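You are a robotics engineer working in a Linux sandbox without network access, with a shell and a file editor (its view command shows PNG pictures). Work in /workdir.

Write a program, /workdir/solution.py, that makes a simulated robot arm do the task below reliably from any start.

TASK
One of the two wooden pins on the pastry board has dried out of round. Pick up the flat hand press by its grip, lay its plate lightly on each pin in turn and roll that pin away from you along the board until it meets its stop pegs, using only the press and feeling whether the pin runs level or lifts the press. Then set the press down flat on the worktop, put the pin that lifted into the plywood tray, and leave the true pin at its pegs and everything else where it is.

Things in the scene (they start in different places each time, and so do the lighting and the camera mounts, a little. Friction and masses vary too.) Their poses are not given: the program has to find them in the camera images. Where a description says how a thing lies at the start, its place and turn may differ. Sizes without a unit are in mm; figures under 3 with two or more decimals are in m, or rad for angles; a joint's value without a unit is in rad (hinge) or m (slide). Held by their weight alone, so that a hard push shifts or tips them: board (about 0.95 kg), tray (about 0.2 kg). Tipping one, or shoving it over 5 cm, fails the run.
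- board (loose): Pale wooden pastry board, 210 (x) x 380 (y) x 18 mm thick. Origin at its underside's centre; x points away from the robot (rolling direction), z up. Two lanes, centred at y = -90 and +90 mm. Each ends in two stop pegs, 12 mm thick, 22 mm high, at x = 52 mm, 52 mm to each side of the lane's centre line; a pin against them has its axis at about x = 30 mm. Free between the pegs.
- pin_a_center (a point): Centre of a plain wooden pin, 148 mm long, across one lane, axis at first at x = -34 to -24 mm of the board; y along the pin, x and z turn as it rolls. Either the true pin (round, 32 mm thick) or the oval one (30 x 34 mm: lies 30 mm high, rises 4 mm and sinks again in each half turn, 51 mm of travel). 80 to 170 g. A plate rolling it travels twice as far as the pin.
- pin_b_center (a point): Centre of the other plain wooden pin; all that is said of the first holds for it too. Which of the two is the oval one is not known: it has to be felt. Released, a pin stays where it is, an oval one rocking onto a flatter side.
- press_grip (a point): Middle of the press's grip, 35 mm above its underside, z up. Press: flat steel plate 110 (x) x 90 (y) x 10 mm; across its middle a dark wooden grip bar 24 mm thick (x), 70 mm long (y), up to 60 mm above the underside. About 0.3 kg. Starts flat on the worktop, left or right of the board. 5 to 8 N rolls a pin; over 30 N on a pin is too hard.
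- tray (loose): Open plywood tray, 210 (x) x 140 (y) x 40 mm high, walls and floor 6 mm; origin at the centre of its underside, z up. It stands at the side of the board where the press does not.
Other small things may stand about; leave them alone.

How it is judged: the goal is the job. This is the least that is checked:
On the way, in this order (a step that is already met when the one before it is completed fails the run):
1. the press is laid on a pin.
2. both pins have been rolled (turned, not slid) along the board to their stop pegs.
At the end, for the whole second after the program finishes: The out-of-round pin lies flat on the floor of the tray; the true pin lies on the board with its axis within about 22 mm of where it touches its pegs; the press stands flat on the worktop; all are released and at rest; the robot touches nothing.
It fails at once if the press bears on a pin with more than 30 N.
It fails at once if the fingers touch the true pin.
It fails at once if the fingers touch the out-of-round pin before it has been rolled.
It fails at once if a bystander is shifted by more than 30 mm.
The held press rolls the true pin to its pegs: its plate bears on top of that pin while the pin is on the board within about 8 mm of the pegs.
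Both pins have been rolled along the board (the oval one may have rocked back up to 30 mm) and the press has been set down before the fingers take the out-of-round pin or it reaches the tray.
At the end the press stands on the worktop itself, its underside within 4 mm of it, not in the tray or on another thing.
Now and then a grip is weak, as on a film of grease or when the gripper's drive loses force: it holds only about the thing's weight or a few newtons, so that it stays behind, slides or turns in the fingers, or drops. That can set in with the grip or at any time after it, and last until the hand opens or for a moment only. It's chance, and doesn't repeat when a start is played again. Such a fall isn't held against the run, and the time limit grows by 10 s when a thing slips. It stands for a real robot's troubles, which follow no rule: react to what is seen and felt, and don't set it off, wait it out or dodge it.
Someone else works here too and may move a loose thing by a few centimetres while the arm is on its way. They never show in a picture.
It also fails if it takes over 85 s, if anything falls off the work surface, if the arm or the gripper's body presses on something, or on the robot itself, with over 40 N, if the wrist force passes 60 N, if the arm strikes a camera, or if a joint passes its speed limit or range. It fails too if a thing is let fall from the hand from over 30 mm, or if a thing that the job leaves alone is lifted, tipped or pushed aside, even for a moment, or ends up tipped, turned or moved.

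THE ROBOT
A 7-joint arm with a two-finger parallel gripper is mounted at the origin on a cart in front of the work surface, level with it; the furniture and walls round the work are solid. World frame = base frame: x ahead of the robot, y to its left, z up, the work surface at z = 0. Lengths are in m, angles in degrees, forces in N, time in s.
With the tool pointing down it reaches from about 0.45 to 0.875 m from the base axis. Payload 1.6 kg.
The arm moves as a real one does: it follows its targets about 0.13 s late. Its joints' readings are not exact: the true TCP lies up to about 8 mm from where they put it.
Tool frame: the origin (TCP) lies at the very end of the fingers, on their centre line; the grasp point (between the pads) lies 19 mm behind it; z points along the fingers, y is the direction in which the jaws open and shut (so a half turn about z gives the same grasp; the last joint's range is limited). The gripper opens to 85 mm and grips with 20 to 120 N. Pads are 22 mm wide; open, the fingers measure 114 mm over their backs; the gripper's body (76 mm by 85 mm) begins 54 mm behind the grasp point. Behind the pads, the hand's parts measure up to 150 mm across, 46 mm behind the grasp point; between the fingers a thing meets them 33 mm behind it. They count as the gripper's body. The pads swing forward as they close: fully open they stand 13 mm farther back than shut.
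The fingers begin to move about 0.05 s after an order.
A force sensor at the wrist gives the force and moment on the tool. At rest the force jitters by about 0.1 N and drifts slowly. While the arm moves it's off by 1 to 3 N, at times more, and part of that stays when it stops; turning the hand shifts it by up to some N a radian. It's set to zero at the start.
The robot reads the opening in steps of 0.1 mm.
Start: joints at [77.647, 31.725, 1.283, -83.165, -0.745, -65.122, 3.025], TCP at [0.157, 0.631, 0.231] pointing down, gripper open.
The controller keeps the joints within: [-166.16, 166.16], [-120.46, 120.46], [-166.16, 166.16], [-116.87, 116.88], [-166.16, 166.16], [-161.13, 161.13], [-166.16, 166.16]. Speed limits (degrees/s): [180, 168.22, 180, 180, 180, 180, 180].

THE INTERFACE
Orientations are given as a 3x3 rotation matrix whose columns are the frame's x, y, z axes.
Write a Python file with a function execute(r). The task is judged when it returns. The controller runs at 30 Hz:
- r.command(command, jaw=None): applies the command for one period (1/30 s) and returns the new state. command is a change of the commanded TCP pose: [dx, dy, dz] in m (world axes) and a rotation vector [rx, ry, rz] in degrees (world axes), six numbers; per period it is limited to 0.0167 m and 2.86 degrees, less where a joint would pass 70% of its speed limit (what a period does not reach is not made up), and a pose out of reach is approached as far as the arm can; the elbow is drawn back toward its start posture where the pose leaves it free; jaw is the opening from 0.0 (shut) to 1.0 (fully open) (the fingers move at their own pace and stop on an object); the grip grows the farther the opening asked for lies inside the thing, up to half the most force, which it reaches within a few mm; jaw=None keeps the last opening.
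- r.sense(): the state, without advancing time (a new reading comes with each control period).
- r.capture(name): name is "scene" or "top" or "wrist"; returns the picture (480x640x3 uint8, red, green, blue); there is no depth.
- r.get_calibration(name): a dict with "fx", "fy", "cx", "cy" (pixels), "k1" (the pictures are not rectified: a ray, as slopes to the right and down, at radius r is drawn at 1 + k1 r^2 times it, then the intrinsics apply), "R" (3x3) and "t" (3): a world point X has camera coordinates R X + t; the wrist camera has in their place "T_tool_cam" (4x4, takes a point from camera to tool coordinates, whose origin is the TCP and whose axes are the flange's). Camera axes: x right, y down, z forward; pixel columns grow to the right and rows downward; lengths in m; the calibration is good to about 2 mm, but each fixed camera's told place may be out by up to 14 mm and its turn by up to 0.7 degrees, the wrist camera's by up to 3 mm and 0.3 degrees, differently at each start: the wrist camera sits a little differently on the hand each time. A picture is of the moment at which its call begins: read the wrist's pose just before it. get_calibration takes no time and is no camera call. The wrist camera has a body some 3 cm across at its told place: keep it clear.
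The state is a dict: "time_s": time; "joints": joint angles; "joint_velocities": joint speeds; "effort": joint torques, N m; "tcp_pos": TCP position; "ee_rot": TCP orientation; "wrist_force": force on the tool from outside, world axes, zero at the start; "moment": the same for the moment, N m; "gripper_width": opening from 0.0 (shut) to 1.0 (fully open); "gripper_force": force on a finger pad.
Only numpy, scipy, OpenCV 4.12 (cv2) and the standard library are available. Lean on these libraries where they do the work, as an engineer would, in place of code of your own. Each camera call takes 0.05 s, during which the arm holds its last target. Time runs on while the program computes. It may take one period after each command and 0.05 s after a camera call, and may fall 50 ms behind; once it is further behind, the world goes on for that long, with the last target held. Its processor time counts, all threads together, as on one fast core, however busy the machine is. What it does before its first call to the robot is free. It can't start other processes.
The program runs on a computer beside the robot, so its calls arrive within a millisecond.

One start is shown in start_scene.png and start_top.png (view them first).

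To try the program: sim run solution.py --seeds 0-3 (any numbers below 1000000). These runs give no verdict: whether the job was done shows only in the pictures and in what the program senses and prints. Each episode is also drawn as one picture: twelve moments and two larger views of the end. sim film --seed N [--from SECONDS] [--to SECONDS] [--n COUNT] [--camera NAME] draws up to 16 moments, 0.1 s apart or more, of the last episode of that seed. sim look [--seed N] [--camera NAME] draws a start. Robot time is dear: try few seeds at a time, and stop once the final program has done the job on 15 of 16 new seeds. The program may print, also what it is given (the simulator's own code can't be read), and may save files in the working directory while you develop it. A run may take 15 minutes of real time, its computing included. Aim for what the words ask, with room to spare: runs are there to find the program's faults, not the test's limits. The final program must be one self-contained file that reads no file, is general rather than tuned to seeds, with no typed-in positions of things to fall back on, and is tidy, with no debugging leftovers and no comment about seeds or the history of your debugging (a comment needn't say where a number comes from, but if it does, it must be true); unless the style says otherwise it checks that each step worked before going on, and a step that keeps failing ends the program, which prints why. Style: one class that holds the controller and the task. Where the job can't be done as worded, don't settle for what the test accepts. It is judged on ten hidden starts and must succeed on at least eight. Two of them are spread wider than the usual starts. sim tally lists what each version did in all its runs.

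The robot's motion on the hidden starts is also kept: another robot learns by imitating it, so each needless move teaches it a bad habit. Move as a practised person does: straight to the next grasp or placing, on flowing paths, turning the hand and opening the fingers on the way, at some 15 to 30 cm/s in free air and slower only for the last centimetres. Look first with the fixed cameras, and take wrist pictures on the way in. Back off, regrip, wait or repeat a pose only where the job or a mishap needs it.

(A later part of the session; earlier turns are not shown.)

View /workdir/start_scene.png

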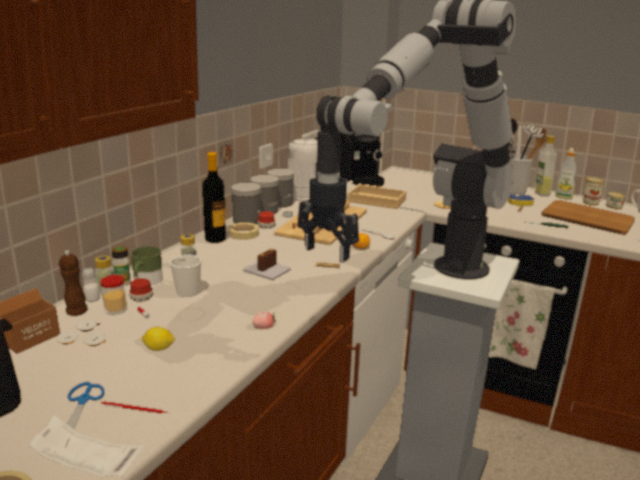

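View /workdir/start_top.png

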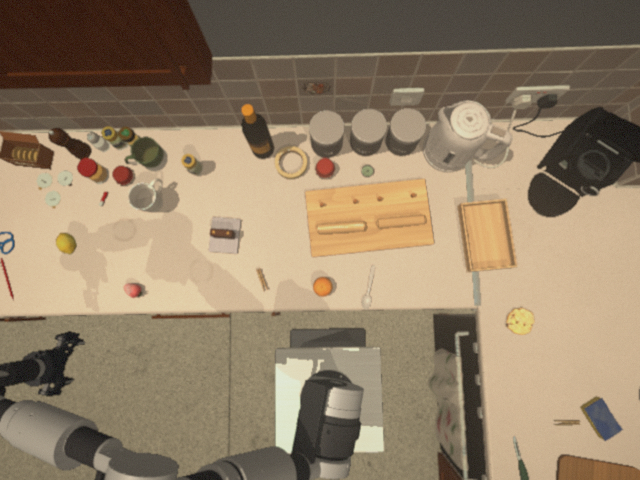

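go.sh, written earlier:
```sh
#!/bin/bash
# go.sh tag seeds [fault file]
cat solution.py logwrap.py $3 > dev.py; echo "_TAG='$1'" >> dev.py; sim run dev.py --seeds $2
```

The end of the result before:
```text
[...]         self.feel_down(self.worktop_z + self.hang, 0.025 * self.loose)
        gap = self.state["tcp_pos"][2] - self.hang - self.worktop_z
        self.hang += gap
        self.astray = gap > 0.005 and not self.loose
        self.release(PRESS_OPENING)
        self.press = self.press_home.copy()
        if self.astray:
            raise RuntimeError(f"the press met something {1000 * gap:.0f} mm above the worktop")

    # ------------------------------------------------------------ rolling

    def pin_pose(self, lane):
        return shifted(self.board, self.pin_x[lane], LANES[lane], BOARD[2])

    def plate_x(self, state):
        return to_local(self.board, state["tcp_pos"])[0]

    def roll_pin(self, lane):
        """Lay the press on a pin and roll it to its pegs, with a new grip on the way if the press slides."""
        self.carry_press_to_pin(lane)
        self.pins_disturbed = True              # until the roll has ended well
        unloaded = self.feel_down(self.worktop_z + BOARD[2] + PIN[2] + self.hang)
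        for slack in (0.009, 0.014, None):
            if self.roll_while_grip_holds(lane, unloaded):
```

```bash
cd /workdir && md5sum solution.py && sim run solution.py --seeds 2001-2004
```

```text
de1bedfff1b54b86389a9330098af82d  solution.py
seed 2001: ran (31.04 s, 0.19 s of it while the program computed)
  peaks (forces smoothed over 0.04 s; joint_speed as a share of its limit): {'wrist_N': 15.7, 'joint_speed': 0.46}
  printed:
    The right pin lifted the press by 0.4 mm over 130 mm.
    The left pin lifted the press by 4.1 mm over 127 mm.
    The left pin is out of round.
    Done.
seed 2002: ran (30.35 s, 0.17 s of it while the program computed)
  peaks (forces smoothed over 0.04 s; joint_speed as a share of its limit): {'wrist_N': 16.6, 'joint_speed': 0.25}
  printed:
    The right pin lifted the press by 0.3 mm over 117 mm.
    The left pin lifted the press by 4.1 mm over 120 mm.
    The left pin is out of round.
    Done.
seed 2003: ran (30.66 s, 0.21 s of it while the program computed)
  peaks (forces smoothed over 0.04 s; joint_speed as a share of its limit): {'wrist_N': 15.0, 'joint_speed': 0.24}
  printed:
    The right pin lifted the press by 4.2 mm over 128 mm.
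    The left pin lifted the press by 0.3 mm over 115 mm.
    The right pin is out of round.
    Done.
seed 2004: ran (31.11 s, 0.19 s of it while the program computed)
  peaks (forces smoothed over 0.04 s; joint_speed as a share of its limit): {'wrist_N': 17.11, 'joint_speed': 0.3}; upsets: ['press was moved 35 mm at 1.4 s']
  printed:
    The right pin lifted the press by 0.4 mm over 132 mm.
    The left pin lifted the press by 4.2 mm over 126 mm.
    The left pin is out of round.
    Done.
seed 2001 drawn, picture: /workdir/pics/film_34_2001.png
seed 2002 drawn, picture: /workdir/pics/film_34_2002.png
seed 2003 drawn, picture: /workdir/pics/film_34_2003.png
seed 2004 drawn, picture: /workdir/pics/film_34_2004.png
4 run
```

```bash
cd /workdir && cat > ends2.py <<'EOF'
import sys,cv2,numpy as np
cv2.imwrite('m.png',np.vstack([cv2.imread(f)[675:] for f in sys.argv[1:]]))
EOF
python3 ends2.py pics/film_34_200[1-4].png
```

View /workdir/m.png

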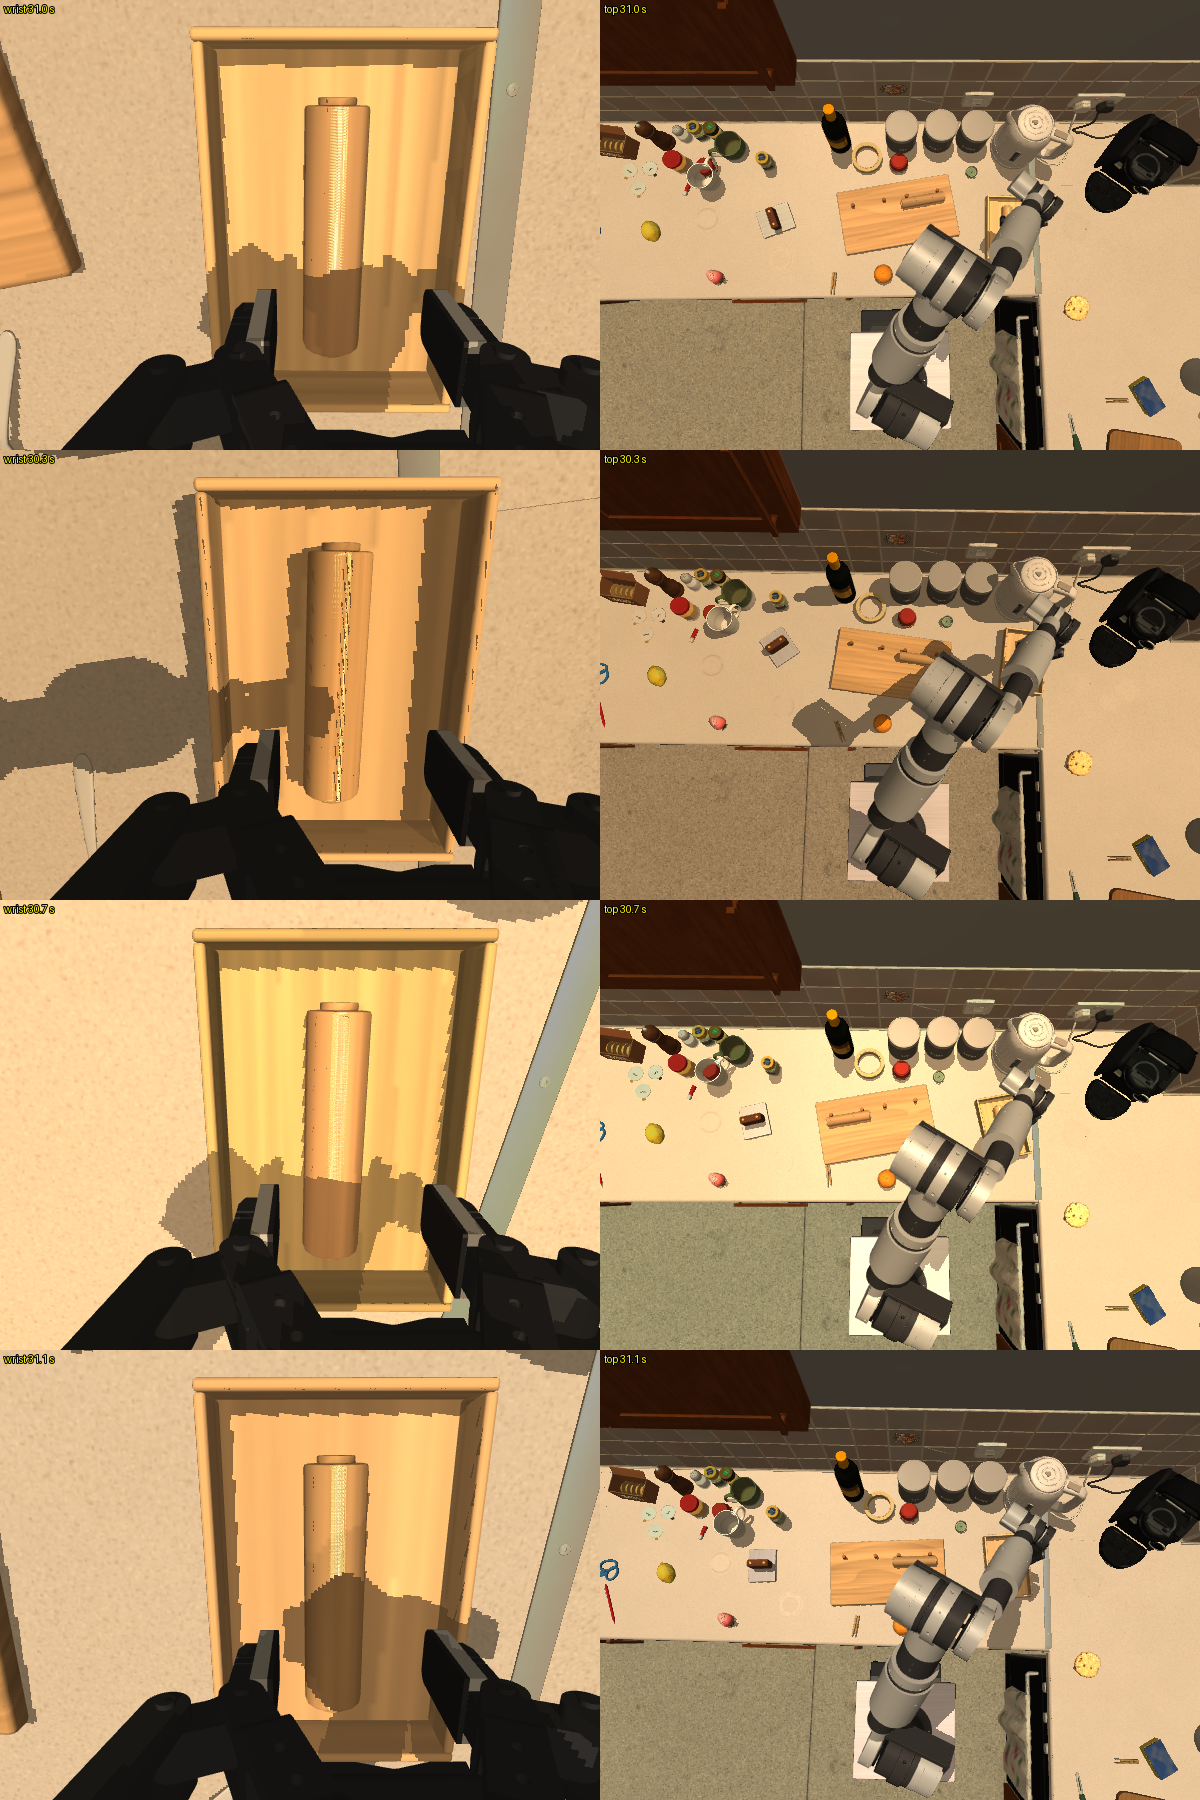

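```bash
cd /workdir && sim run solution.py --seeds 2005-2008 | tee out.txt && python3 ends2.py $(grep -o '/workdir/pics/.*png' out.txt)
```

View /workdir/m.png

```text
seed 2005: ran (31.4 s, 0.22 s of it while the program computed)
  peaks (forces smoothed over 0.04 s; joint_speed as a share of its limit): {'wrist_N': 13.39, 'joint_speed': 0.32}; upsets: ['press was moved 27 mm at 2.4 s']
  printed:
    The right pin lifted the press by 4.2 mm over 134 mm.
    The left pin lifted the press by 0.3 mm over 134 mm.
    The right pin is out of round.
    Done.
seed 2006: ran (32.56 s, 0.21 s of it while the program computed)
  peaks (forces smoothed over 0.04 s; joint_speed as a share of its limit): {'wrist_N': 14.47, 'joint_speed': 0.61}; upsets: ['press was moved 24 mm at 1.6 s']
  printed:
    3.8 s: the grip on the press has gone weak; trying again.
    The right pin lifted the press by 4.2 mm over 111 mm.
    The left pin lifted the press by 0.3 mm over 130 mm.
    The right pin is out of round.
    Done.
seed 2007: ran (42.82 s, 0.33 s of it while the program computed)
  peaks (forces smoothed over 0.04 s; joint_speed as a share of its limit): {'wrist_N': 9.7, 'joint_speed': 0.44}; upsets: ['press was moved 34 mm at 3.8 s']
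  printed:
    The left pin lifted the press by 0.6 mm over 129 mm.
    19.6 s: the press slides in the fingers; taking a new grip.
    20.0 s: the press does not balance on the pin; trying again.
    30.3 s: the grip on the press has gone weak; trying again.
    The right pin lifted the press by 1.1 mm over 99 mm.
    Giving up: the two pins felt alike.
seed 2008: stopped at 85.00 s: out of time (85.0 s, 0.64 s of it while the program computed)
  peaks (forces smoothed over 0.04 s; joint_speed as a share of its limit): {'wrist_N': 11.32, 'joint_speed': 0.19}
  printed:
    13.4 s: the press slides in the fingers; taking a new grip.
    13.9 s: the press does not balance on the pin; trying again.
    32.4 s: the press slides in the fingers; taking a new grip.
    32.8 s: the press does not balance on the pin; trying again.
    51.3 s: the press slides in the fingers; taking a new grip.
    51.7 s: the press does not balance on the pin; trying again.
    70.1 s: the press slides in the fingers; taking a new grip.
    70.6 s: the press does not balance on the pin; trying again.
seed 2005 drawn, picture: /workdir/pics/film_38_2005.png
seed 2006 drawn, picture: /workdir/pics/film_38_2006.png
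seed 2007 drawn, picture: /workdir/pics/film_38_2007.png
seed 2008 drawn, picture: /workdir/pics/film_38_2008.png
4 run
```

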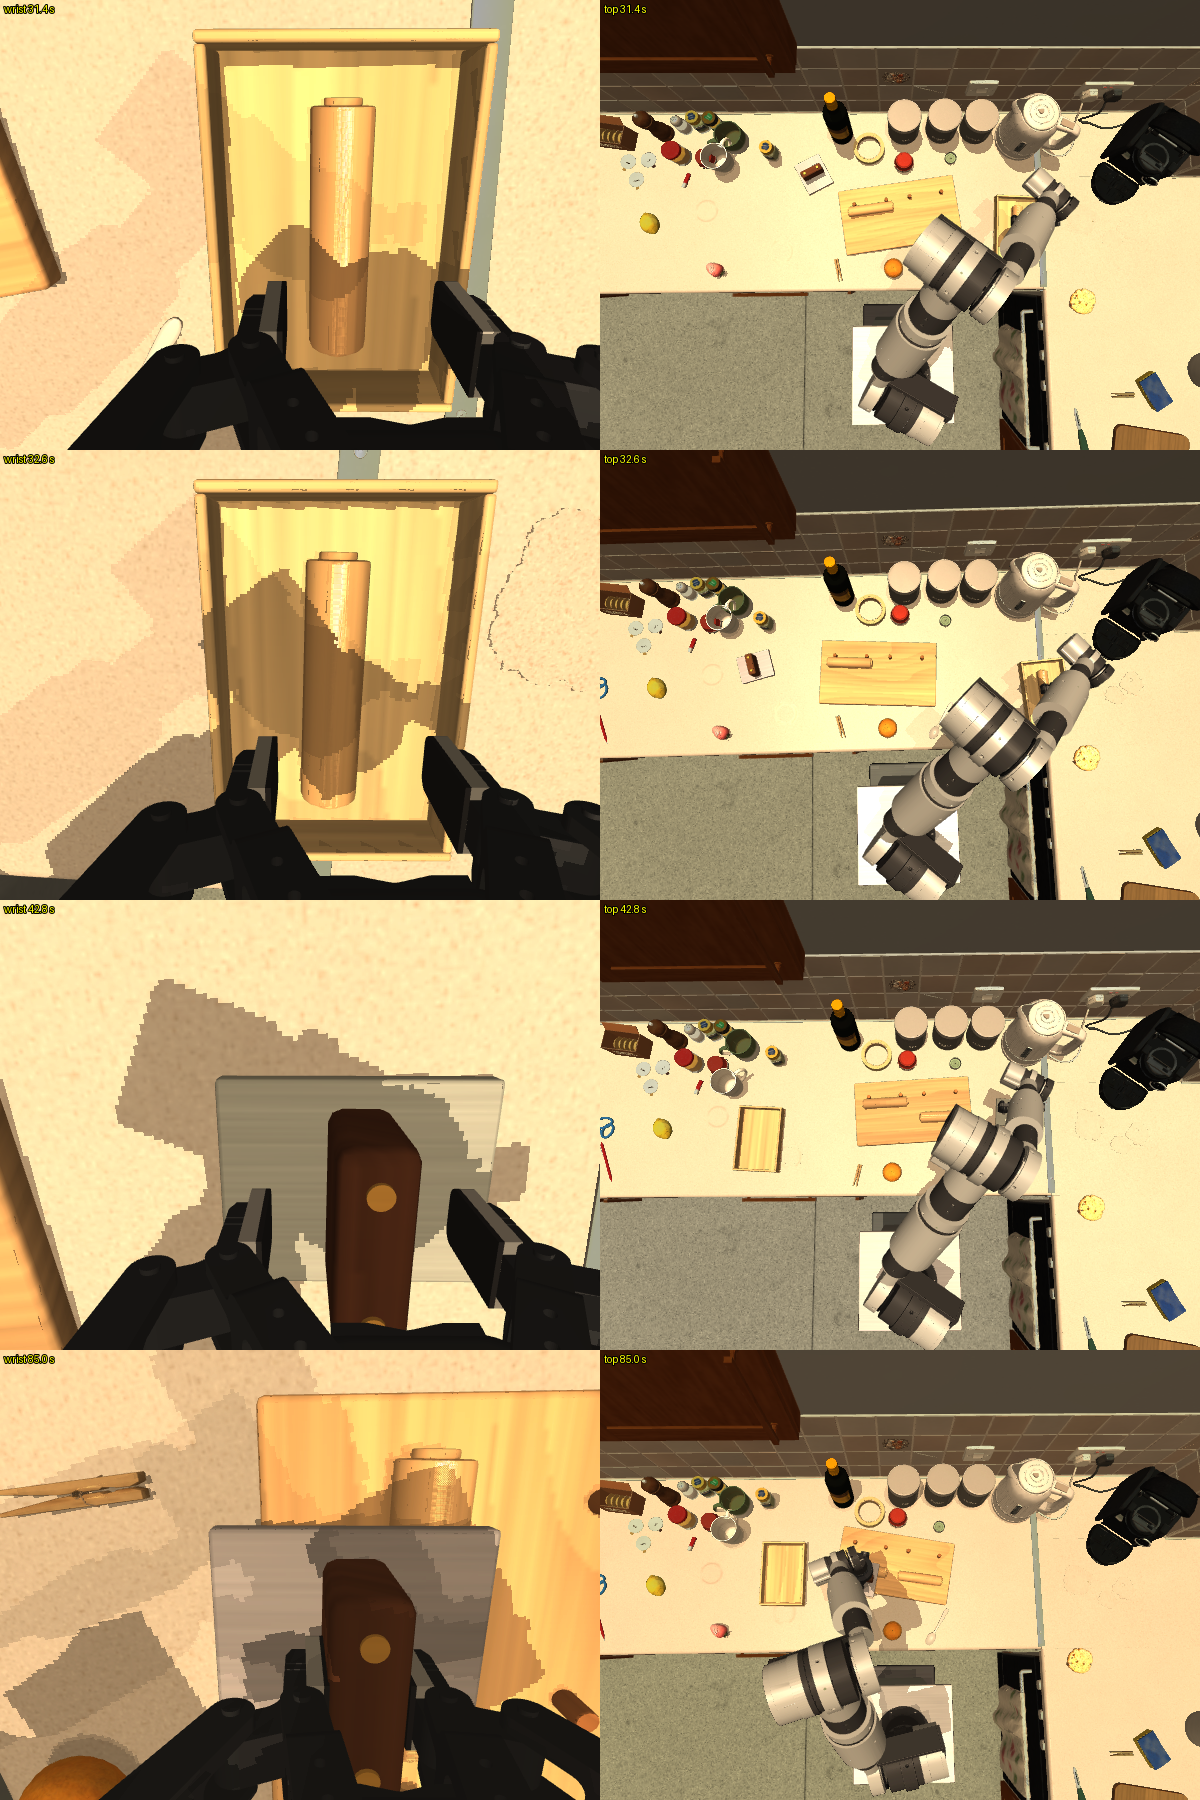

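```bash
cd /workdir && cat > fE.py <<'EOF'

TRIES = 1
EOF
./go.sh l 2007,2008 fE.py
```

```text
seed 2007: ran (21.38 s, 0.2 s of it while the program computed)
  peaks (forces smoothed over 0.04 s; joint_speed as a share of its limit): {'wrist_N': 7.1, 'joint_speed': 0.42}; upsets: ['press was moved 34 mm at 3.8 s']
  printed:
    The left pin lifted the press by 0.6 mm over 129 mm.
    19.6 s: the press slides in the fingers; taking a new grip.
    Giving up: test_pins keeps failing: the press does not balance on the pin.
    LOG data/l_876379.pkl end 20.0
seed 2008: ran (15.33 s, 0.27 s of it while the program computed)
  peaks (forces smoothed over 0.04 s; joint_speed as a share of its limit): {'wrist_N': 6.34, 'joint_speed': 0.19}
  printed:
    13.5 s: the press slides in the fingers; taking a new grip.
    Giving up: test_pins keeps failing: the press does not balance on the pin.
    LOG data/l_940094.pkl end 13.9
seed 2007 drawn, picture: /workdir/pics/film_40_2007.png
seed 2008 drawn, picture: /workdir/pics/film_40_2008.png
2 run
```

```bash
cd /workdir && python3 - <<'EOF'
from show import *
a=load('data/l_876379.pkl'); b=load('data/l_940094.pkl')
cv2.imwrite('mt.png',np.hstack([traces(a,8.5,20),traces(b,8,14)]))
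EOF
sim film --seed 2008 --from 9 --to 14 --n 12 --camera wrist; cat show.py
```

View /workdir/mt.png

```text
picture: /workdir/pics/part_1_2008.png
import pickle,sys
from plot import *
def load(f):
    d=pickle.load(open(f,'rb')); L=d['log']; g=lambda k:np.array([s[k] for c,j,s in L]); 
    d.update(t=g('time_s'),c=np.array([c[:3] for c,j,s in L])+d['s0']['tcp_pos'],p=g('tcp_pos'),F=g('wrist_force'),M=g('moment'),w=g('gripper_width')*85,gf=g('gripper_force'),R=g('ee_rot'),q=g('joints'))
    return d
def pics(d,out,sel=None,n=5):
    ims=[]
    for k,(nm,s,im) in enumerate(d['pics']):
        if sel and not sel[0]<=s['time_s']<=sel[1]: continue
        im=cv2.resize(im[...,::-1],None,fx=.62,fy=.62,interpolation=cv2.INTER_AREA); cv2.putText(im,'%d: %.1f z%.3f'%(k,s['time_s'],s['tcp_pos'][2]),(3,14),0,.5,(255,0,0),2); ims.append(im)
    while len(ims)%n: ims.append(ims[0]*0)
    cv2.imwrite(out,np.vstack([np.hstack(ims[i:i+n]) for i in range(0,len(ims),n)]))
def traces(d,a,b):
    m=(d['t']>a)&(d['t']<b); t=d['t'][m]
    v=np.linalg.norm(np.gradient(d['p'],d['t'],axis=0),axis=1)
    return np.vstack([panel(t,d['F'][m],'F'),panel(t,d['M'][m],'M'),panel(t,np.c_[d['p'][m,2],d['c'][m,2]]*1000,'z, zcmd'),panel(t,(d['p'][m,:2]-d['p'][m][0,:2])*1000,'xy'),panel(t,v[m],'speed',h=150),panel(t,np.c_[d['w'][m],d['gf'][m]],'w, gf',h=150),panel(t,d['q'][m][:,[3,6]],'q4 q7',h=150)])
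if __name__=='__main__':
    d=load(sys.argv[1]); pics(d,'mp.png'); r=[float(x) for x in sys.argv[2:]] or [0,99]
    cv2.imwrite('mt.png',np.hstack([traces(d,*r[i:i+2]) for i in range(0,len(r),2)]))
```

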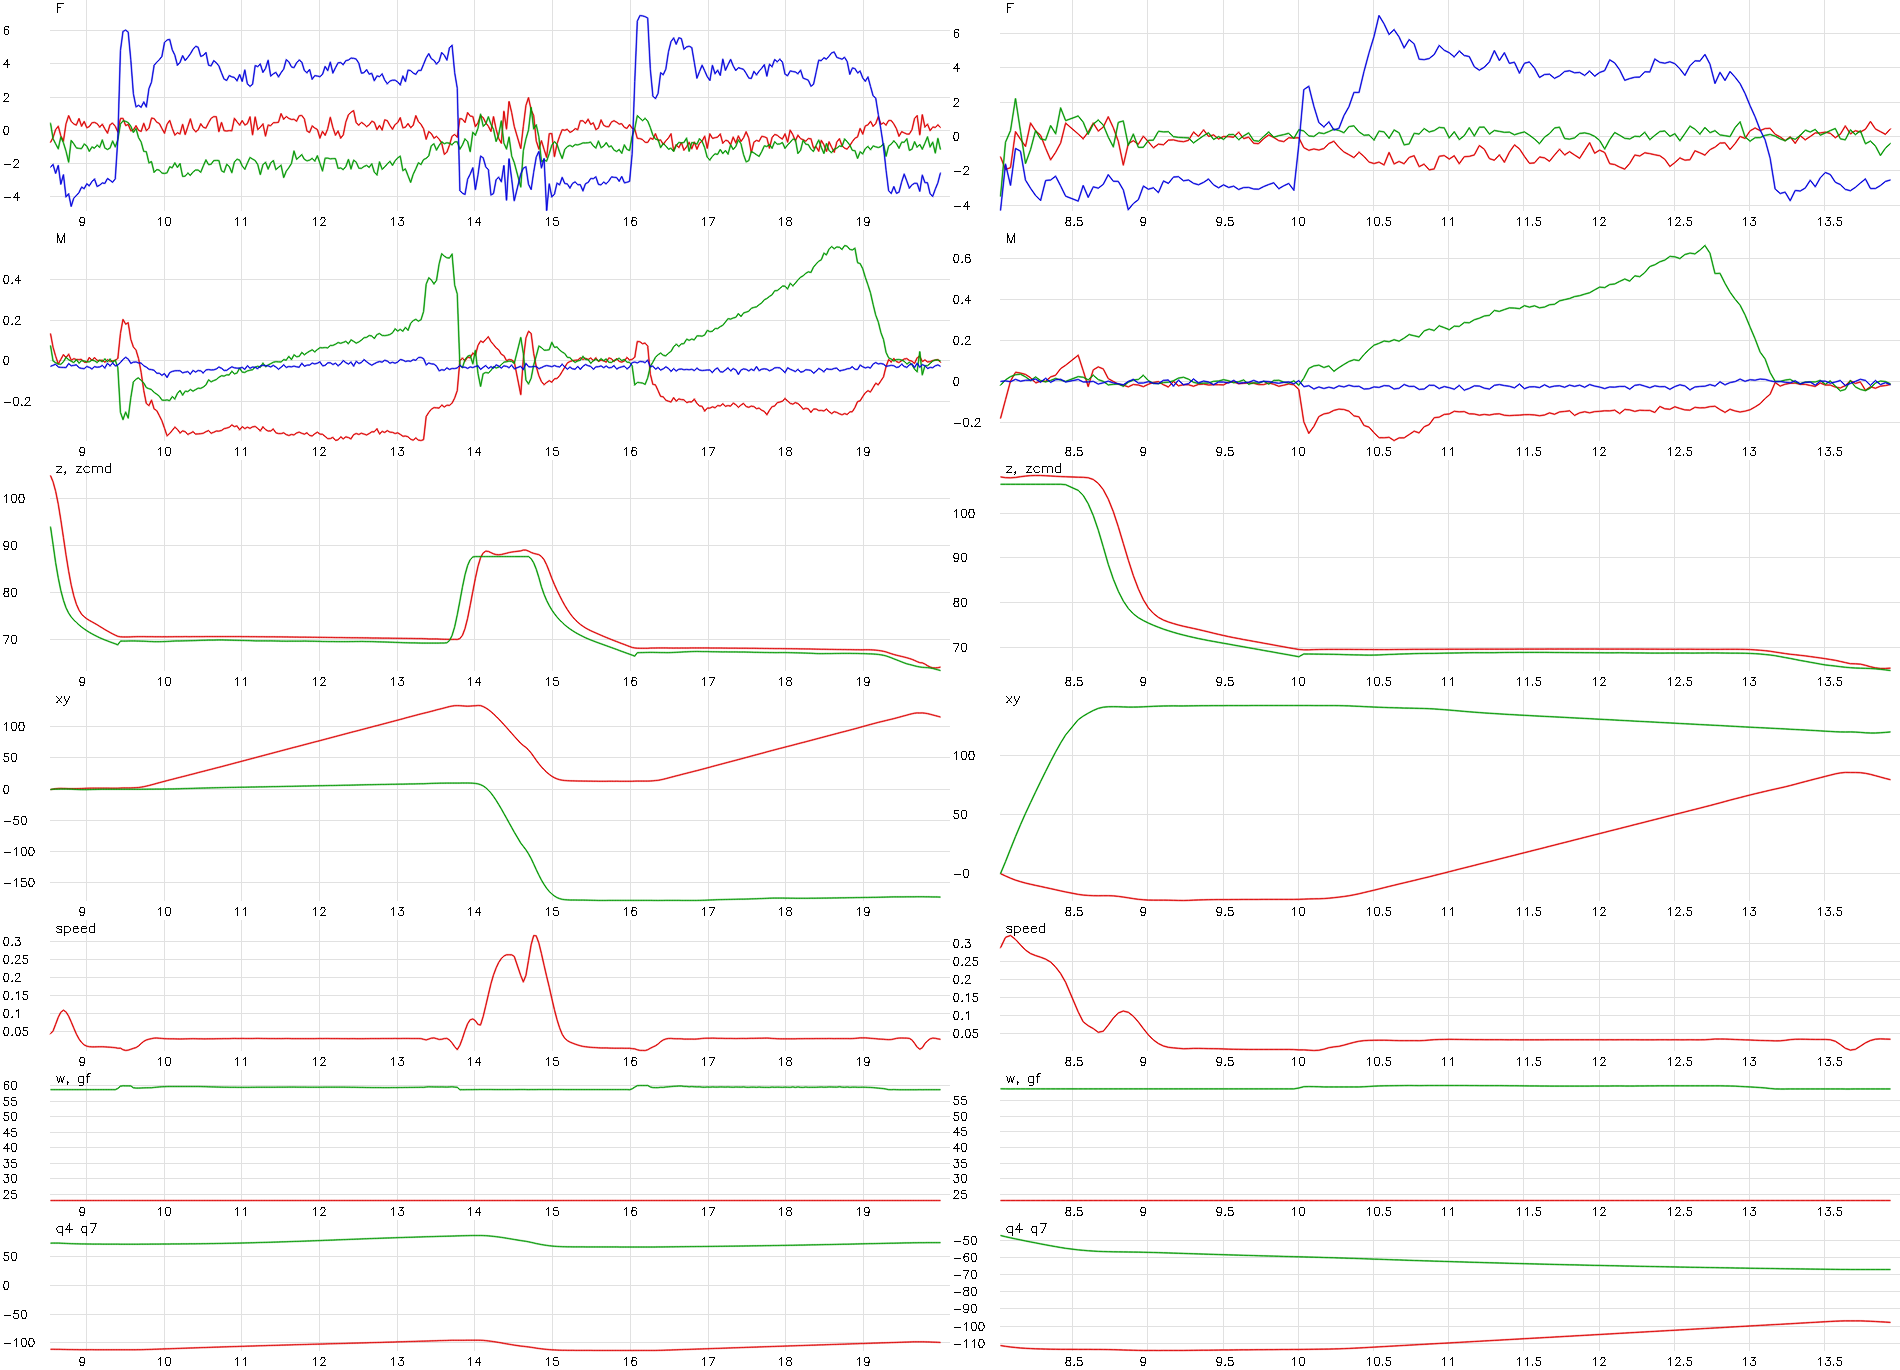

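```bash
cd /workdir && cat > t15.py <<'EOF'
import glob,sys
from show import *
from scipy import ndimage
np.set_printoptions(precision=3,suppress=True,linewidth=220)
P=[]
for f in sorted(glob.glob('data/[abchl]_*')+glob.glob('data/[gk]_*')+glob.glob('data/i_7*')):
    d=load(f); t=d['t']; v=np.gradient(d['p'],t,axis=0); sp=np.linalg.norm(v[:,:2],axis=1)
    m=(abs(sp-.033)<.015)&(d['gf']>30)&(d['w']<26)&(d['p'][:,2]<.08)
    lab,n=ndimage.label(ndimage.binary_closing(m,iterations=4))
    for k in range(1,n+1):
        i=np.where(lab==k)[0]
        if len(i)<60: continue
        a=d['p'][i[-1],:2]-d['p'][i[0],:2]; a=np.r_[a/np.linalg.norm(a),0]; l=np.cross([0,0,1],a)
        j=np.arange(i[0]-26,i[0]-16); F0=np.median(d['F'][j],0); M0=np.median(d['M'][j],0)
        i=np.arange(i[0]-10,i[-1]); N=(d['F'][i]-F0)[:,2]; s=(d['p'][i]-d['p'][i[0]])@a; lev=((d['M'][i]-M0)@l)/np.maximum(N,2); side=((d['M'][i]-M0)@a)/np.maximum(N,2); z=d['p'][i,2]-d['p'][i[0],2]
        q=[np.searchsorted(np.maximum.accumulate(s),x) for x in (.003,.006,.01,.015,.02,.03,.05)]
        pin=np.ptp(z)>.003
        print(f[5:13],'oval' if pin else 'true','drag',((lev-(s/2-.0295))/.21)[q],'N',N[q].round(1),'z',(z[q]*1e3).round(1),'side',(side[q[2]]*1e3).round(), 'enddrag',((lev-(s/2-.0295))/.21)[-8:].max().round(2), 'dz',(z[-5]*1e3).round(1))
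EOF
python3 t15.py
```

View /workdir/pics/part_1_2008.png

```text
a_790036 true drag [0.449 0.392 0.282 0.332 0.38  0.427 0.568] N [-2.9 -1.6 -0.1 -0.2  0.2 -0.4 -0.7] z [0.1 0.1 0.1 0.1 0.1 0.2 0.3] side -135.0 enddrag 1.83 dz 0.3
a_790036 oval drag [0.359 0.302 0.313 0.366 0.346 0.358 0.226] N [ 3.7  4.7  4.5  3.5  3.3  2.4 -0.2] z [0.4 0.7 1.2 1.8 2.3 3.2 4.1] side -3.0 enddrag 1.6 dz 1.8
a_807453 true drag [0.532 0.426 0.321 0.42  0.437 0.481 0.629] N [-4.  -2.4 -0.2  0.4  0.2 -0.6 -1.1] z [0.2 0.1 0.  0.1 0.1 0.1 0.2] side -181.0 enddrag 1.7 dz 0.2
a_807453 oval drag [0.248 0.272 0.356 0.308 0.269 0.337 0.155] N [6.  5.5 3.3 3.7 4.2 2.2 0.4] z [0.4 0.7 1.3 1.9 2.4 3.3 4.1] side 30.0 enddrag 1.66 dz 2.1
b_022364 true drag [0.163 0.109 0.091 0.028 0.047 0.043 0.04 ] N [0.2 0.2 0.3 5.7 9.8 8.6 7.6] z [ 0.7  0.7  0.3 -0.  -0.1 -0.  -0. ] side -6.0 enddrag 0.26 dz -0.3
b_022364 oval drag [0.141 0.105 0.096 0.215 0.201 0.162 0.101] N [ 0.6  0.2 -0.3 12.5 14.9  9.8  9. ] z [0.9 0.7 0.3 0.3 0.9 2.2 3.6] side 3.0 enddrag 0.28 dz 2.0
b_628476 true drag [0.169 0.106 0.1   0.07  0.07  0.073 0.066] N [-0.4  0.2  3.   7.3  8.9  8.6  7.5] z [ 0.6  0.5  0.1 -0.  -0.   0.   0.1] side -26.0 enddrag 0.28 dz 0.0
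b_628476 oval drag [0.169 0.123 0.105 0.22  0.215 0.202 0.123] N [ 0.1 -0.1  0.  15.3 14.4  8.6  8.6] z [1.2 1.  0.6 0.5 1.1 2.3 3.8] side 2.0 enddrag 0.24 dz 0.7
b_873747 oval drag [0.14  0.12  0.188 0.184 0.181 0.166 0.101] N [ 1.  -0.2  2.3 14.4 13.4  8.7  8.5] z [1.1 0.9 0.2 0.4 1.1 2.3 3.7] side -15.0 enddrag 0.28 dz 0.6
b_873747 true drag [0.184 0.149 0.209 0.048 0.047 0.052 0.055] N [ 0.2  0.2  0.8  7.9 10.   8.4  7.6] z [0.9 0.8 0.3 0.1 0.  0.1 0.1] side -13.0 enddrag 0.27 dz -0.0
c_335119 true drag [0.028 0.038 0.031 0.028 0.016 0.021 0.047] N [6.  6.8 7.3 7.4 7.  6.4 6.5] z [-0.3 -0.4 -0.6 -0.7 -0.7 -0.7 -0.8] side 22.0 enddrag 0.27 dz -1.8
c_335119 oval drag [0.174 0.174 0.167 0.151 0.139 0.107 0.027] N [7.  6.9 6.  7.5 7.2 7.6 7.2] z [-0.4 -0.4 -0.5 -0.5 -0.5 -0.5 -0.3] side 10.0 enddrag -0.02 dz -3.7
c_335119 oval drag [0.205 0.129 0.104 0.09  0.071 0.023 0.37 ] N [ 2.6  4.4  5.8  3.8  1.1 -0.4  8. ] z [-0.  -0.1 -0.2 -0.4 -0.7 -1.6 -4. ] side 20.0 enddrag 0.85 dz -2.5
c_642840 true drag [0.06  0.009 0.005 0.006 0.008 0.013 0.008] N [5.2 5.9 8.5 7.8 6.8 6.8 6.9] z [ 0.   0.  -0.   0.   0.   0.1  0.1] side 11.0 enddrag 0.26 dz -0.3
c_642840 oval drag [0.185 0.176 0.177 0.154 0.15  0.112 0.034] N [11.4 13.4 12.2 10.4  8.4  9.6  5.9] z [0.3 0.7 1.1 1.7 2.3 3.2 4. ] side 22.0 enddrag 0.27 dz 1.6
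c_768196 true drag [0.179 0.074 0.024 0.012 0.019 0.03  0.022] N [-0.1  1.9  7.   8.9  7.6  7.3  7.7] z [0.4 0.3 0.1 0.1 0.1 0.1 0.2] side 5.0 enddrag 0.22 dz 0.1
c_768196 oval drag [0.161 0.151 0.138 0.128 0.116 0.094 0.013] N [10.8 13.  11.6  9.2  9.2  8.5  7.7] z [0.5 0.7 1.3 2.  2.4 3.3 4.1] side -16.0 enddrag 0.25 dz 1.8
g_592762 oval drag [0.28  0.268 0.264 0.268 0.239 0.203 0.13 ] N [12.2 15.3 11.4  7.5  9.4  8.5  8.2] z [-0.   0.3  0.9  1.6  2.   2.9  3.8] side 8.0 enddrag 0.27 dz 1.3
g_592762 true drag [ 0.01  -0.015 -0.012 -0.001 -0.006 -0.008 -0.012] N [5.1 4.1 7.  9.1 8.4 8.  6.5] z [-0.1 -0.1 -0.2 -0.2 -0.1 -0.1 -0. ] side 33.0 enddrag 0.14 dz -0.1
g_639989 true drag [ 0.004 -0.002 -0.006 -0.002  0.003 -0.002  0.014] N [4.9 6.5 8.7 8.4 7.2 7.2 7. ] z [-0.2 -0.3 -0.3 -0.3 -0.2 -0.2 -0.1] side 35.0 enddrag 0.26 dz -0.2
g_639989 oval drag [0.186 0.183 0.174 0.158 0.154 0.136 0.046] N [12.6 13.6 13.3 10.5  8.4  8.2  7. ] z [0.2 0.5 1.1 1.7 2.1 3.  4. ] side -13.0 enddrag 0.3 dz 2.0
g_775698 true drag [0.036 0.037 0.023 0.011 0.039 0.025 0.022] N [5.  6.3 8.6 7.7 8.3 7.7 6.6] z [-0.2 -0.2 -0.2 -0.2 -0.2 -0.2 -0.1] side 11.0 enddrag 0.23 dz -0.2
g_775698 oval drag [0.19  0.181 0.177 0.163 0.15  0.134 0.061] N [13.9 14.9 12.4  9.9  8.5  7.2  7.5] z [0.2 0.6 1.  1.7 2.3 3.2 3.9] side 36.0 enddrag 0.27 dz 1.4
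h_358150 true drag [0.063 0.045 0.04  0.041 0.046 0.044 0.038] N [5.3 6.2 8.6 8.5 7.9 8.5 7.5] z [-0.2 -0.2 -0.2 -0.2 -0.1 -0.1  0. ] side 16.0 enddrag 0.28 dz 0.1
h_358150 oval drag [0.183 0.18  0.167 0.162 0.16  0.114 0.034] N [13.4 13.7 10.9  9.7  8.3  8.6  7.9] z [0.3 0.7 1.2 1.9 2.3 3.3 4.1] side 2.0 enddrag 0.29 dz 2.3
h_592762 oval drag [0.243 0.229 0.23  0.228 0.206 0.18  0.093] N [10.9 11.5 11.2  9.2  9.1  8.1  8. ] z [0.1 0.3 0.7 1.3 1.8 2.7 3.5] side 1.0 enddrag 0.27 dz -0.6
h_592762 true drag [ 0.007  0.001  0.002  0.004 -0.006  0.001 -0.008] N [5.2 6.8 8.9 8.  7.  7.1 5.8] z [-0.3 -0.4 -0.4 -0.3 -0.3 -0.3 -0.2] side -33.0 enddrag 0.22 dz -0.5
h_812795 true drag [ 0.009 -0.014 -0.004 -0.008 -0.004 -0.002  0.   ] N [4.5 6.  9.3 8.3 7.8 8.1 6.5] z [-0.1 -0.1 -0.1 -0.1 -0.1 -0.   0.1] side -43.0 enddrag 0.25 dz 0.2
h_812795 oval drag [0.166 0.165 0.154 0.145 0.137 0.105 0.031] N [13.1 14.  11.9  9.7  9.1  8.   8.1] z [0.3 0.7 1.2 1.7 2.3 3.2 4. ] side 9.0 enddrag 0.28 dz 1.3
h_885927 oval drag [0.16  0.147 0.143 0.133 0.126 0.091 0.015] N [12.3 14.3 12.8 10.8  9.1  8.2  6.6] z [0.  0.4 0.9 1.5 2.1 2.9 3.7] side -1.0 enddrag 0.24 dz 1.3
h_885927 true drag [0.049 0.044 0.029 0.031 0.027 0.033 0.033] N [5.6 7.5 9.  8.1 7.1 6.8 8.1] z [-0.2 -0.2 -0.2 -0.2 -0.2 -0.1 -0.1] side 28.0 enddrag 0.27 dz -0.3
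k_925305 oval drag [0.152 0.167 0.155 0.158 0.146 0.111 0.051] N [ 5.7  8.2 14.2 12.2 10.3  8.9  7.5] z [-0.2 -0.2  0.2  0.8  1.4  2.5  3.7] side -4.0 enddrag 0.2 dz 3.5
k_925305 true drag [0.036 0.009 0.026 0.019 0.016 0.028 0.014] N [6.3 6.9 8.8 8.1 7.7 7.9 6.7] z [-0.2 -0.2 -0.2 -0.2 -0.1 -0.1 -0. ] side -38.0 enddrag 0.2 dz -0.0
l_876379 true drag [0.021 0.037 0.023 0.008 0.018 0.021 0.022] N [4.8 7.3 8.7 7.9 7.8 7.3 7.2] z [-0.3 -0.3 -0.3 -0.3 -0.3 -0.3 -0.3] side -41.0 enddrag 0.16 dz -0.8
l_876379 oval drag [0.155 0.158 0.167 0.179 0.194 0.218 0.255] N [6.7 8.3 8.5 7.1 6.6 6.9 7.2] z [-0.  -0.  -0.  -0.  -0.  -0.  -0.1] side -22.0 enddrag -0.02 dz -2.9
l_940094 oval drag [0.199 0.188 0.184 0.198 0.219 0.254 0.277] N [4.7 7.8 9.5 8.6 7.7 6.8 6.8] z [-0.2 -0.2 -0.2 -0.2 -0.1 -0.1 -0.1] side -32.0 enddrag -0.1 dz -3.1
```

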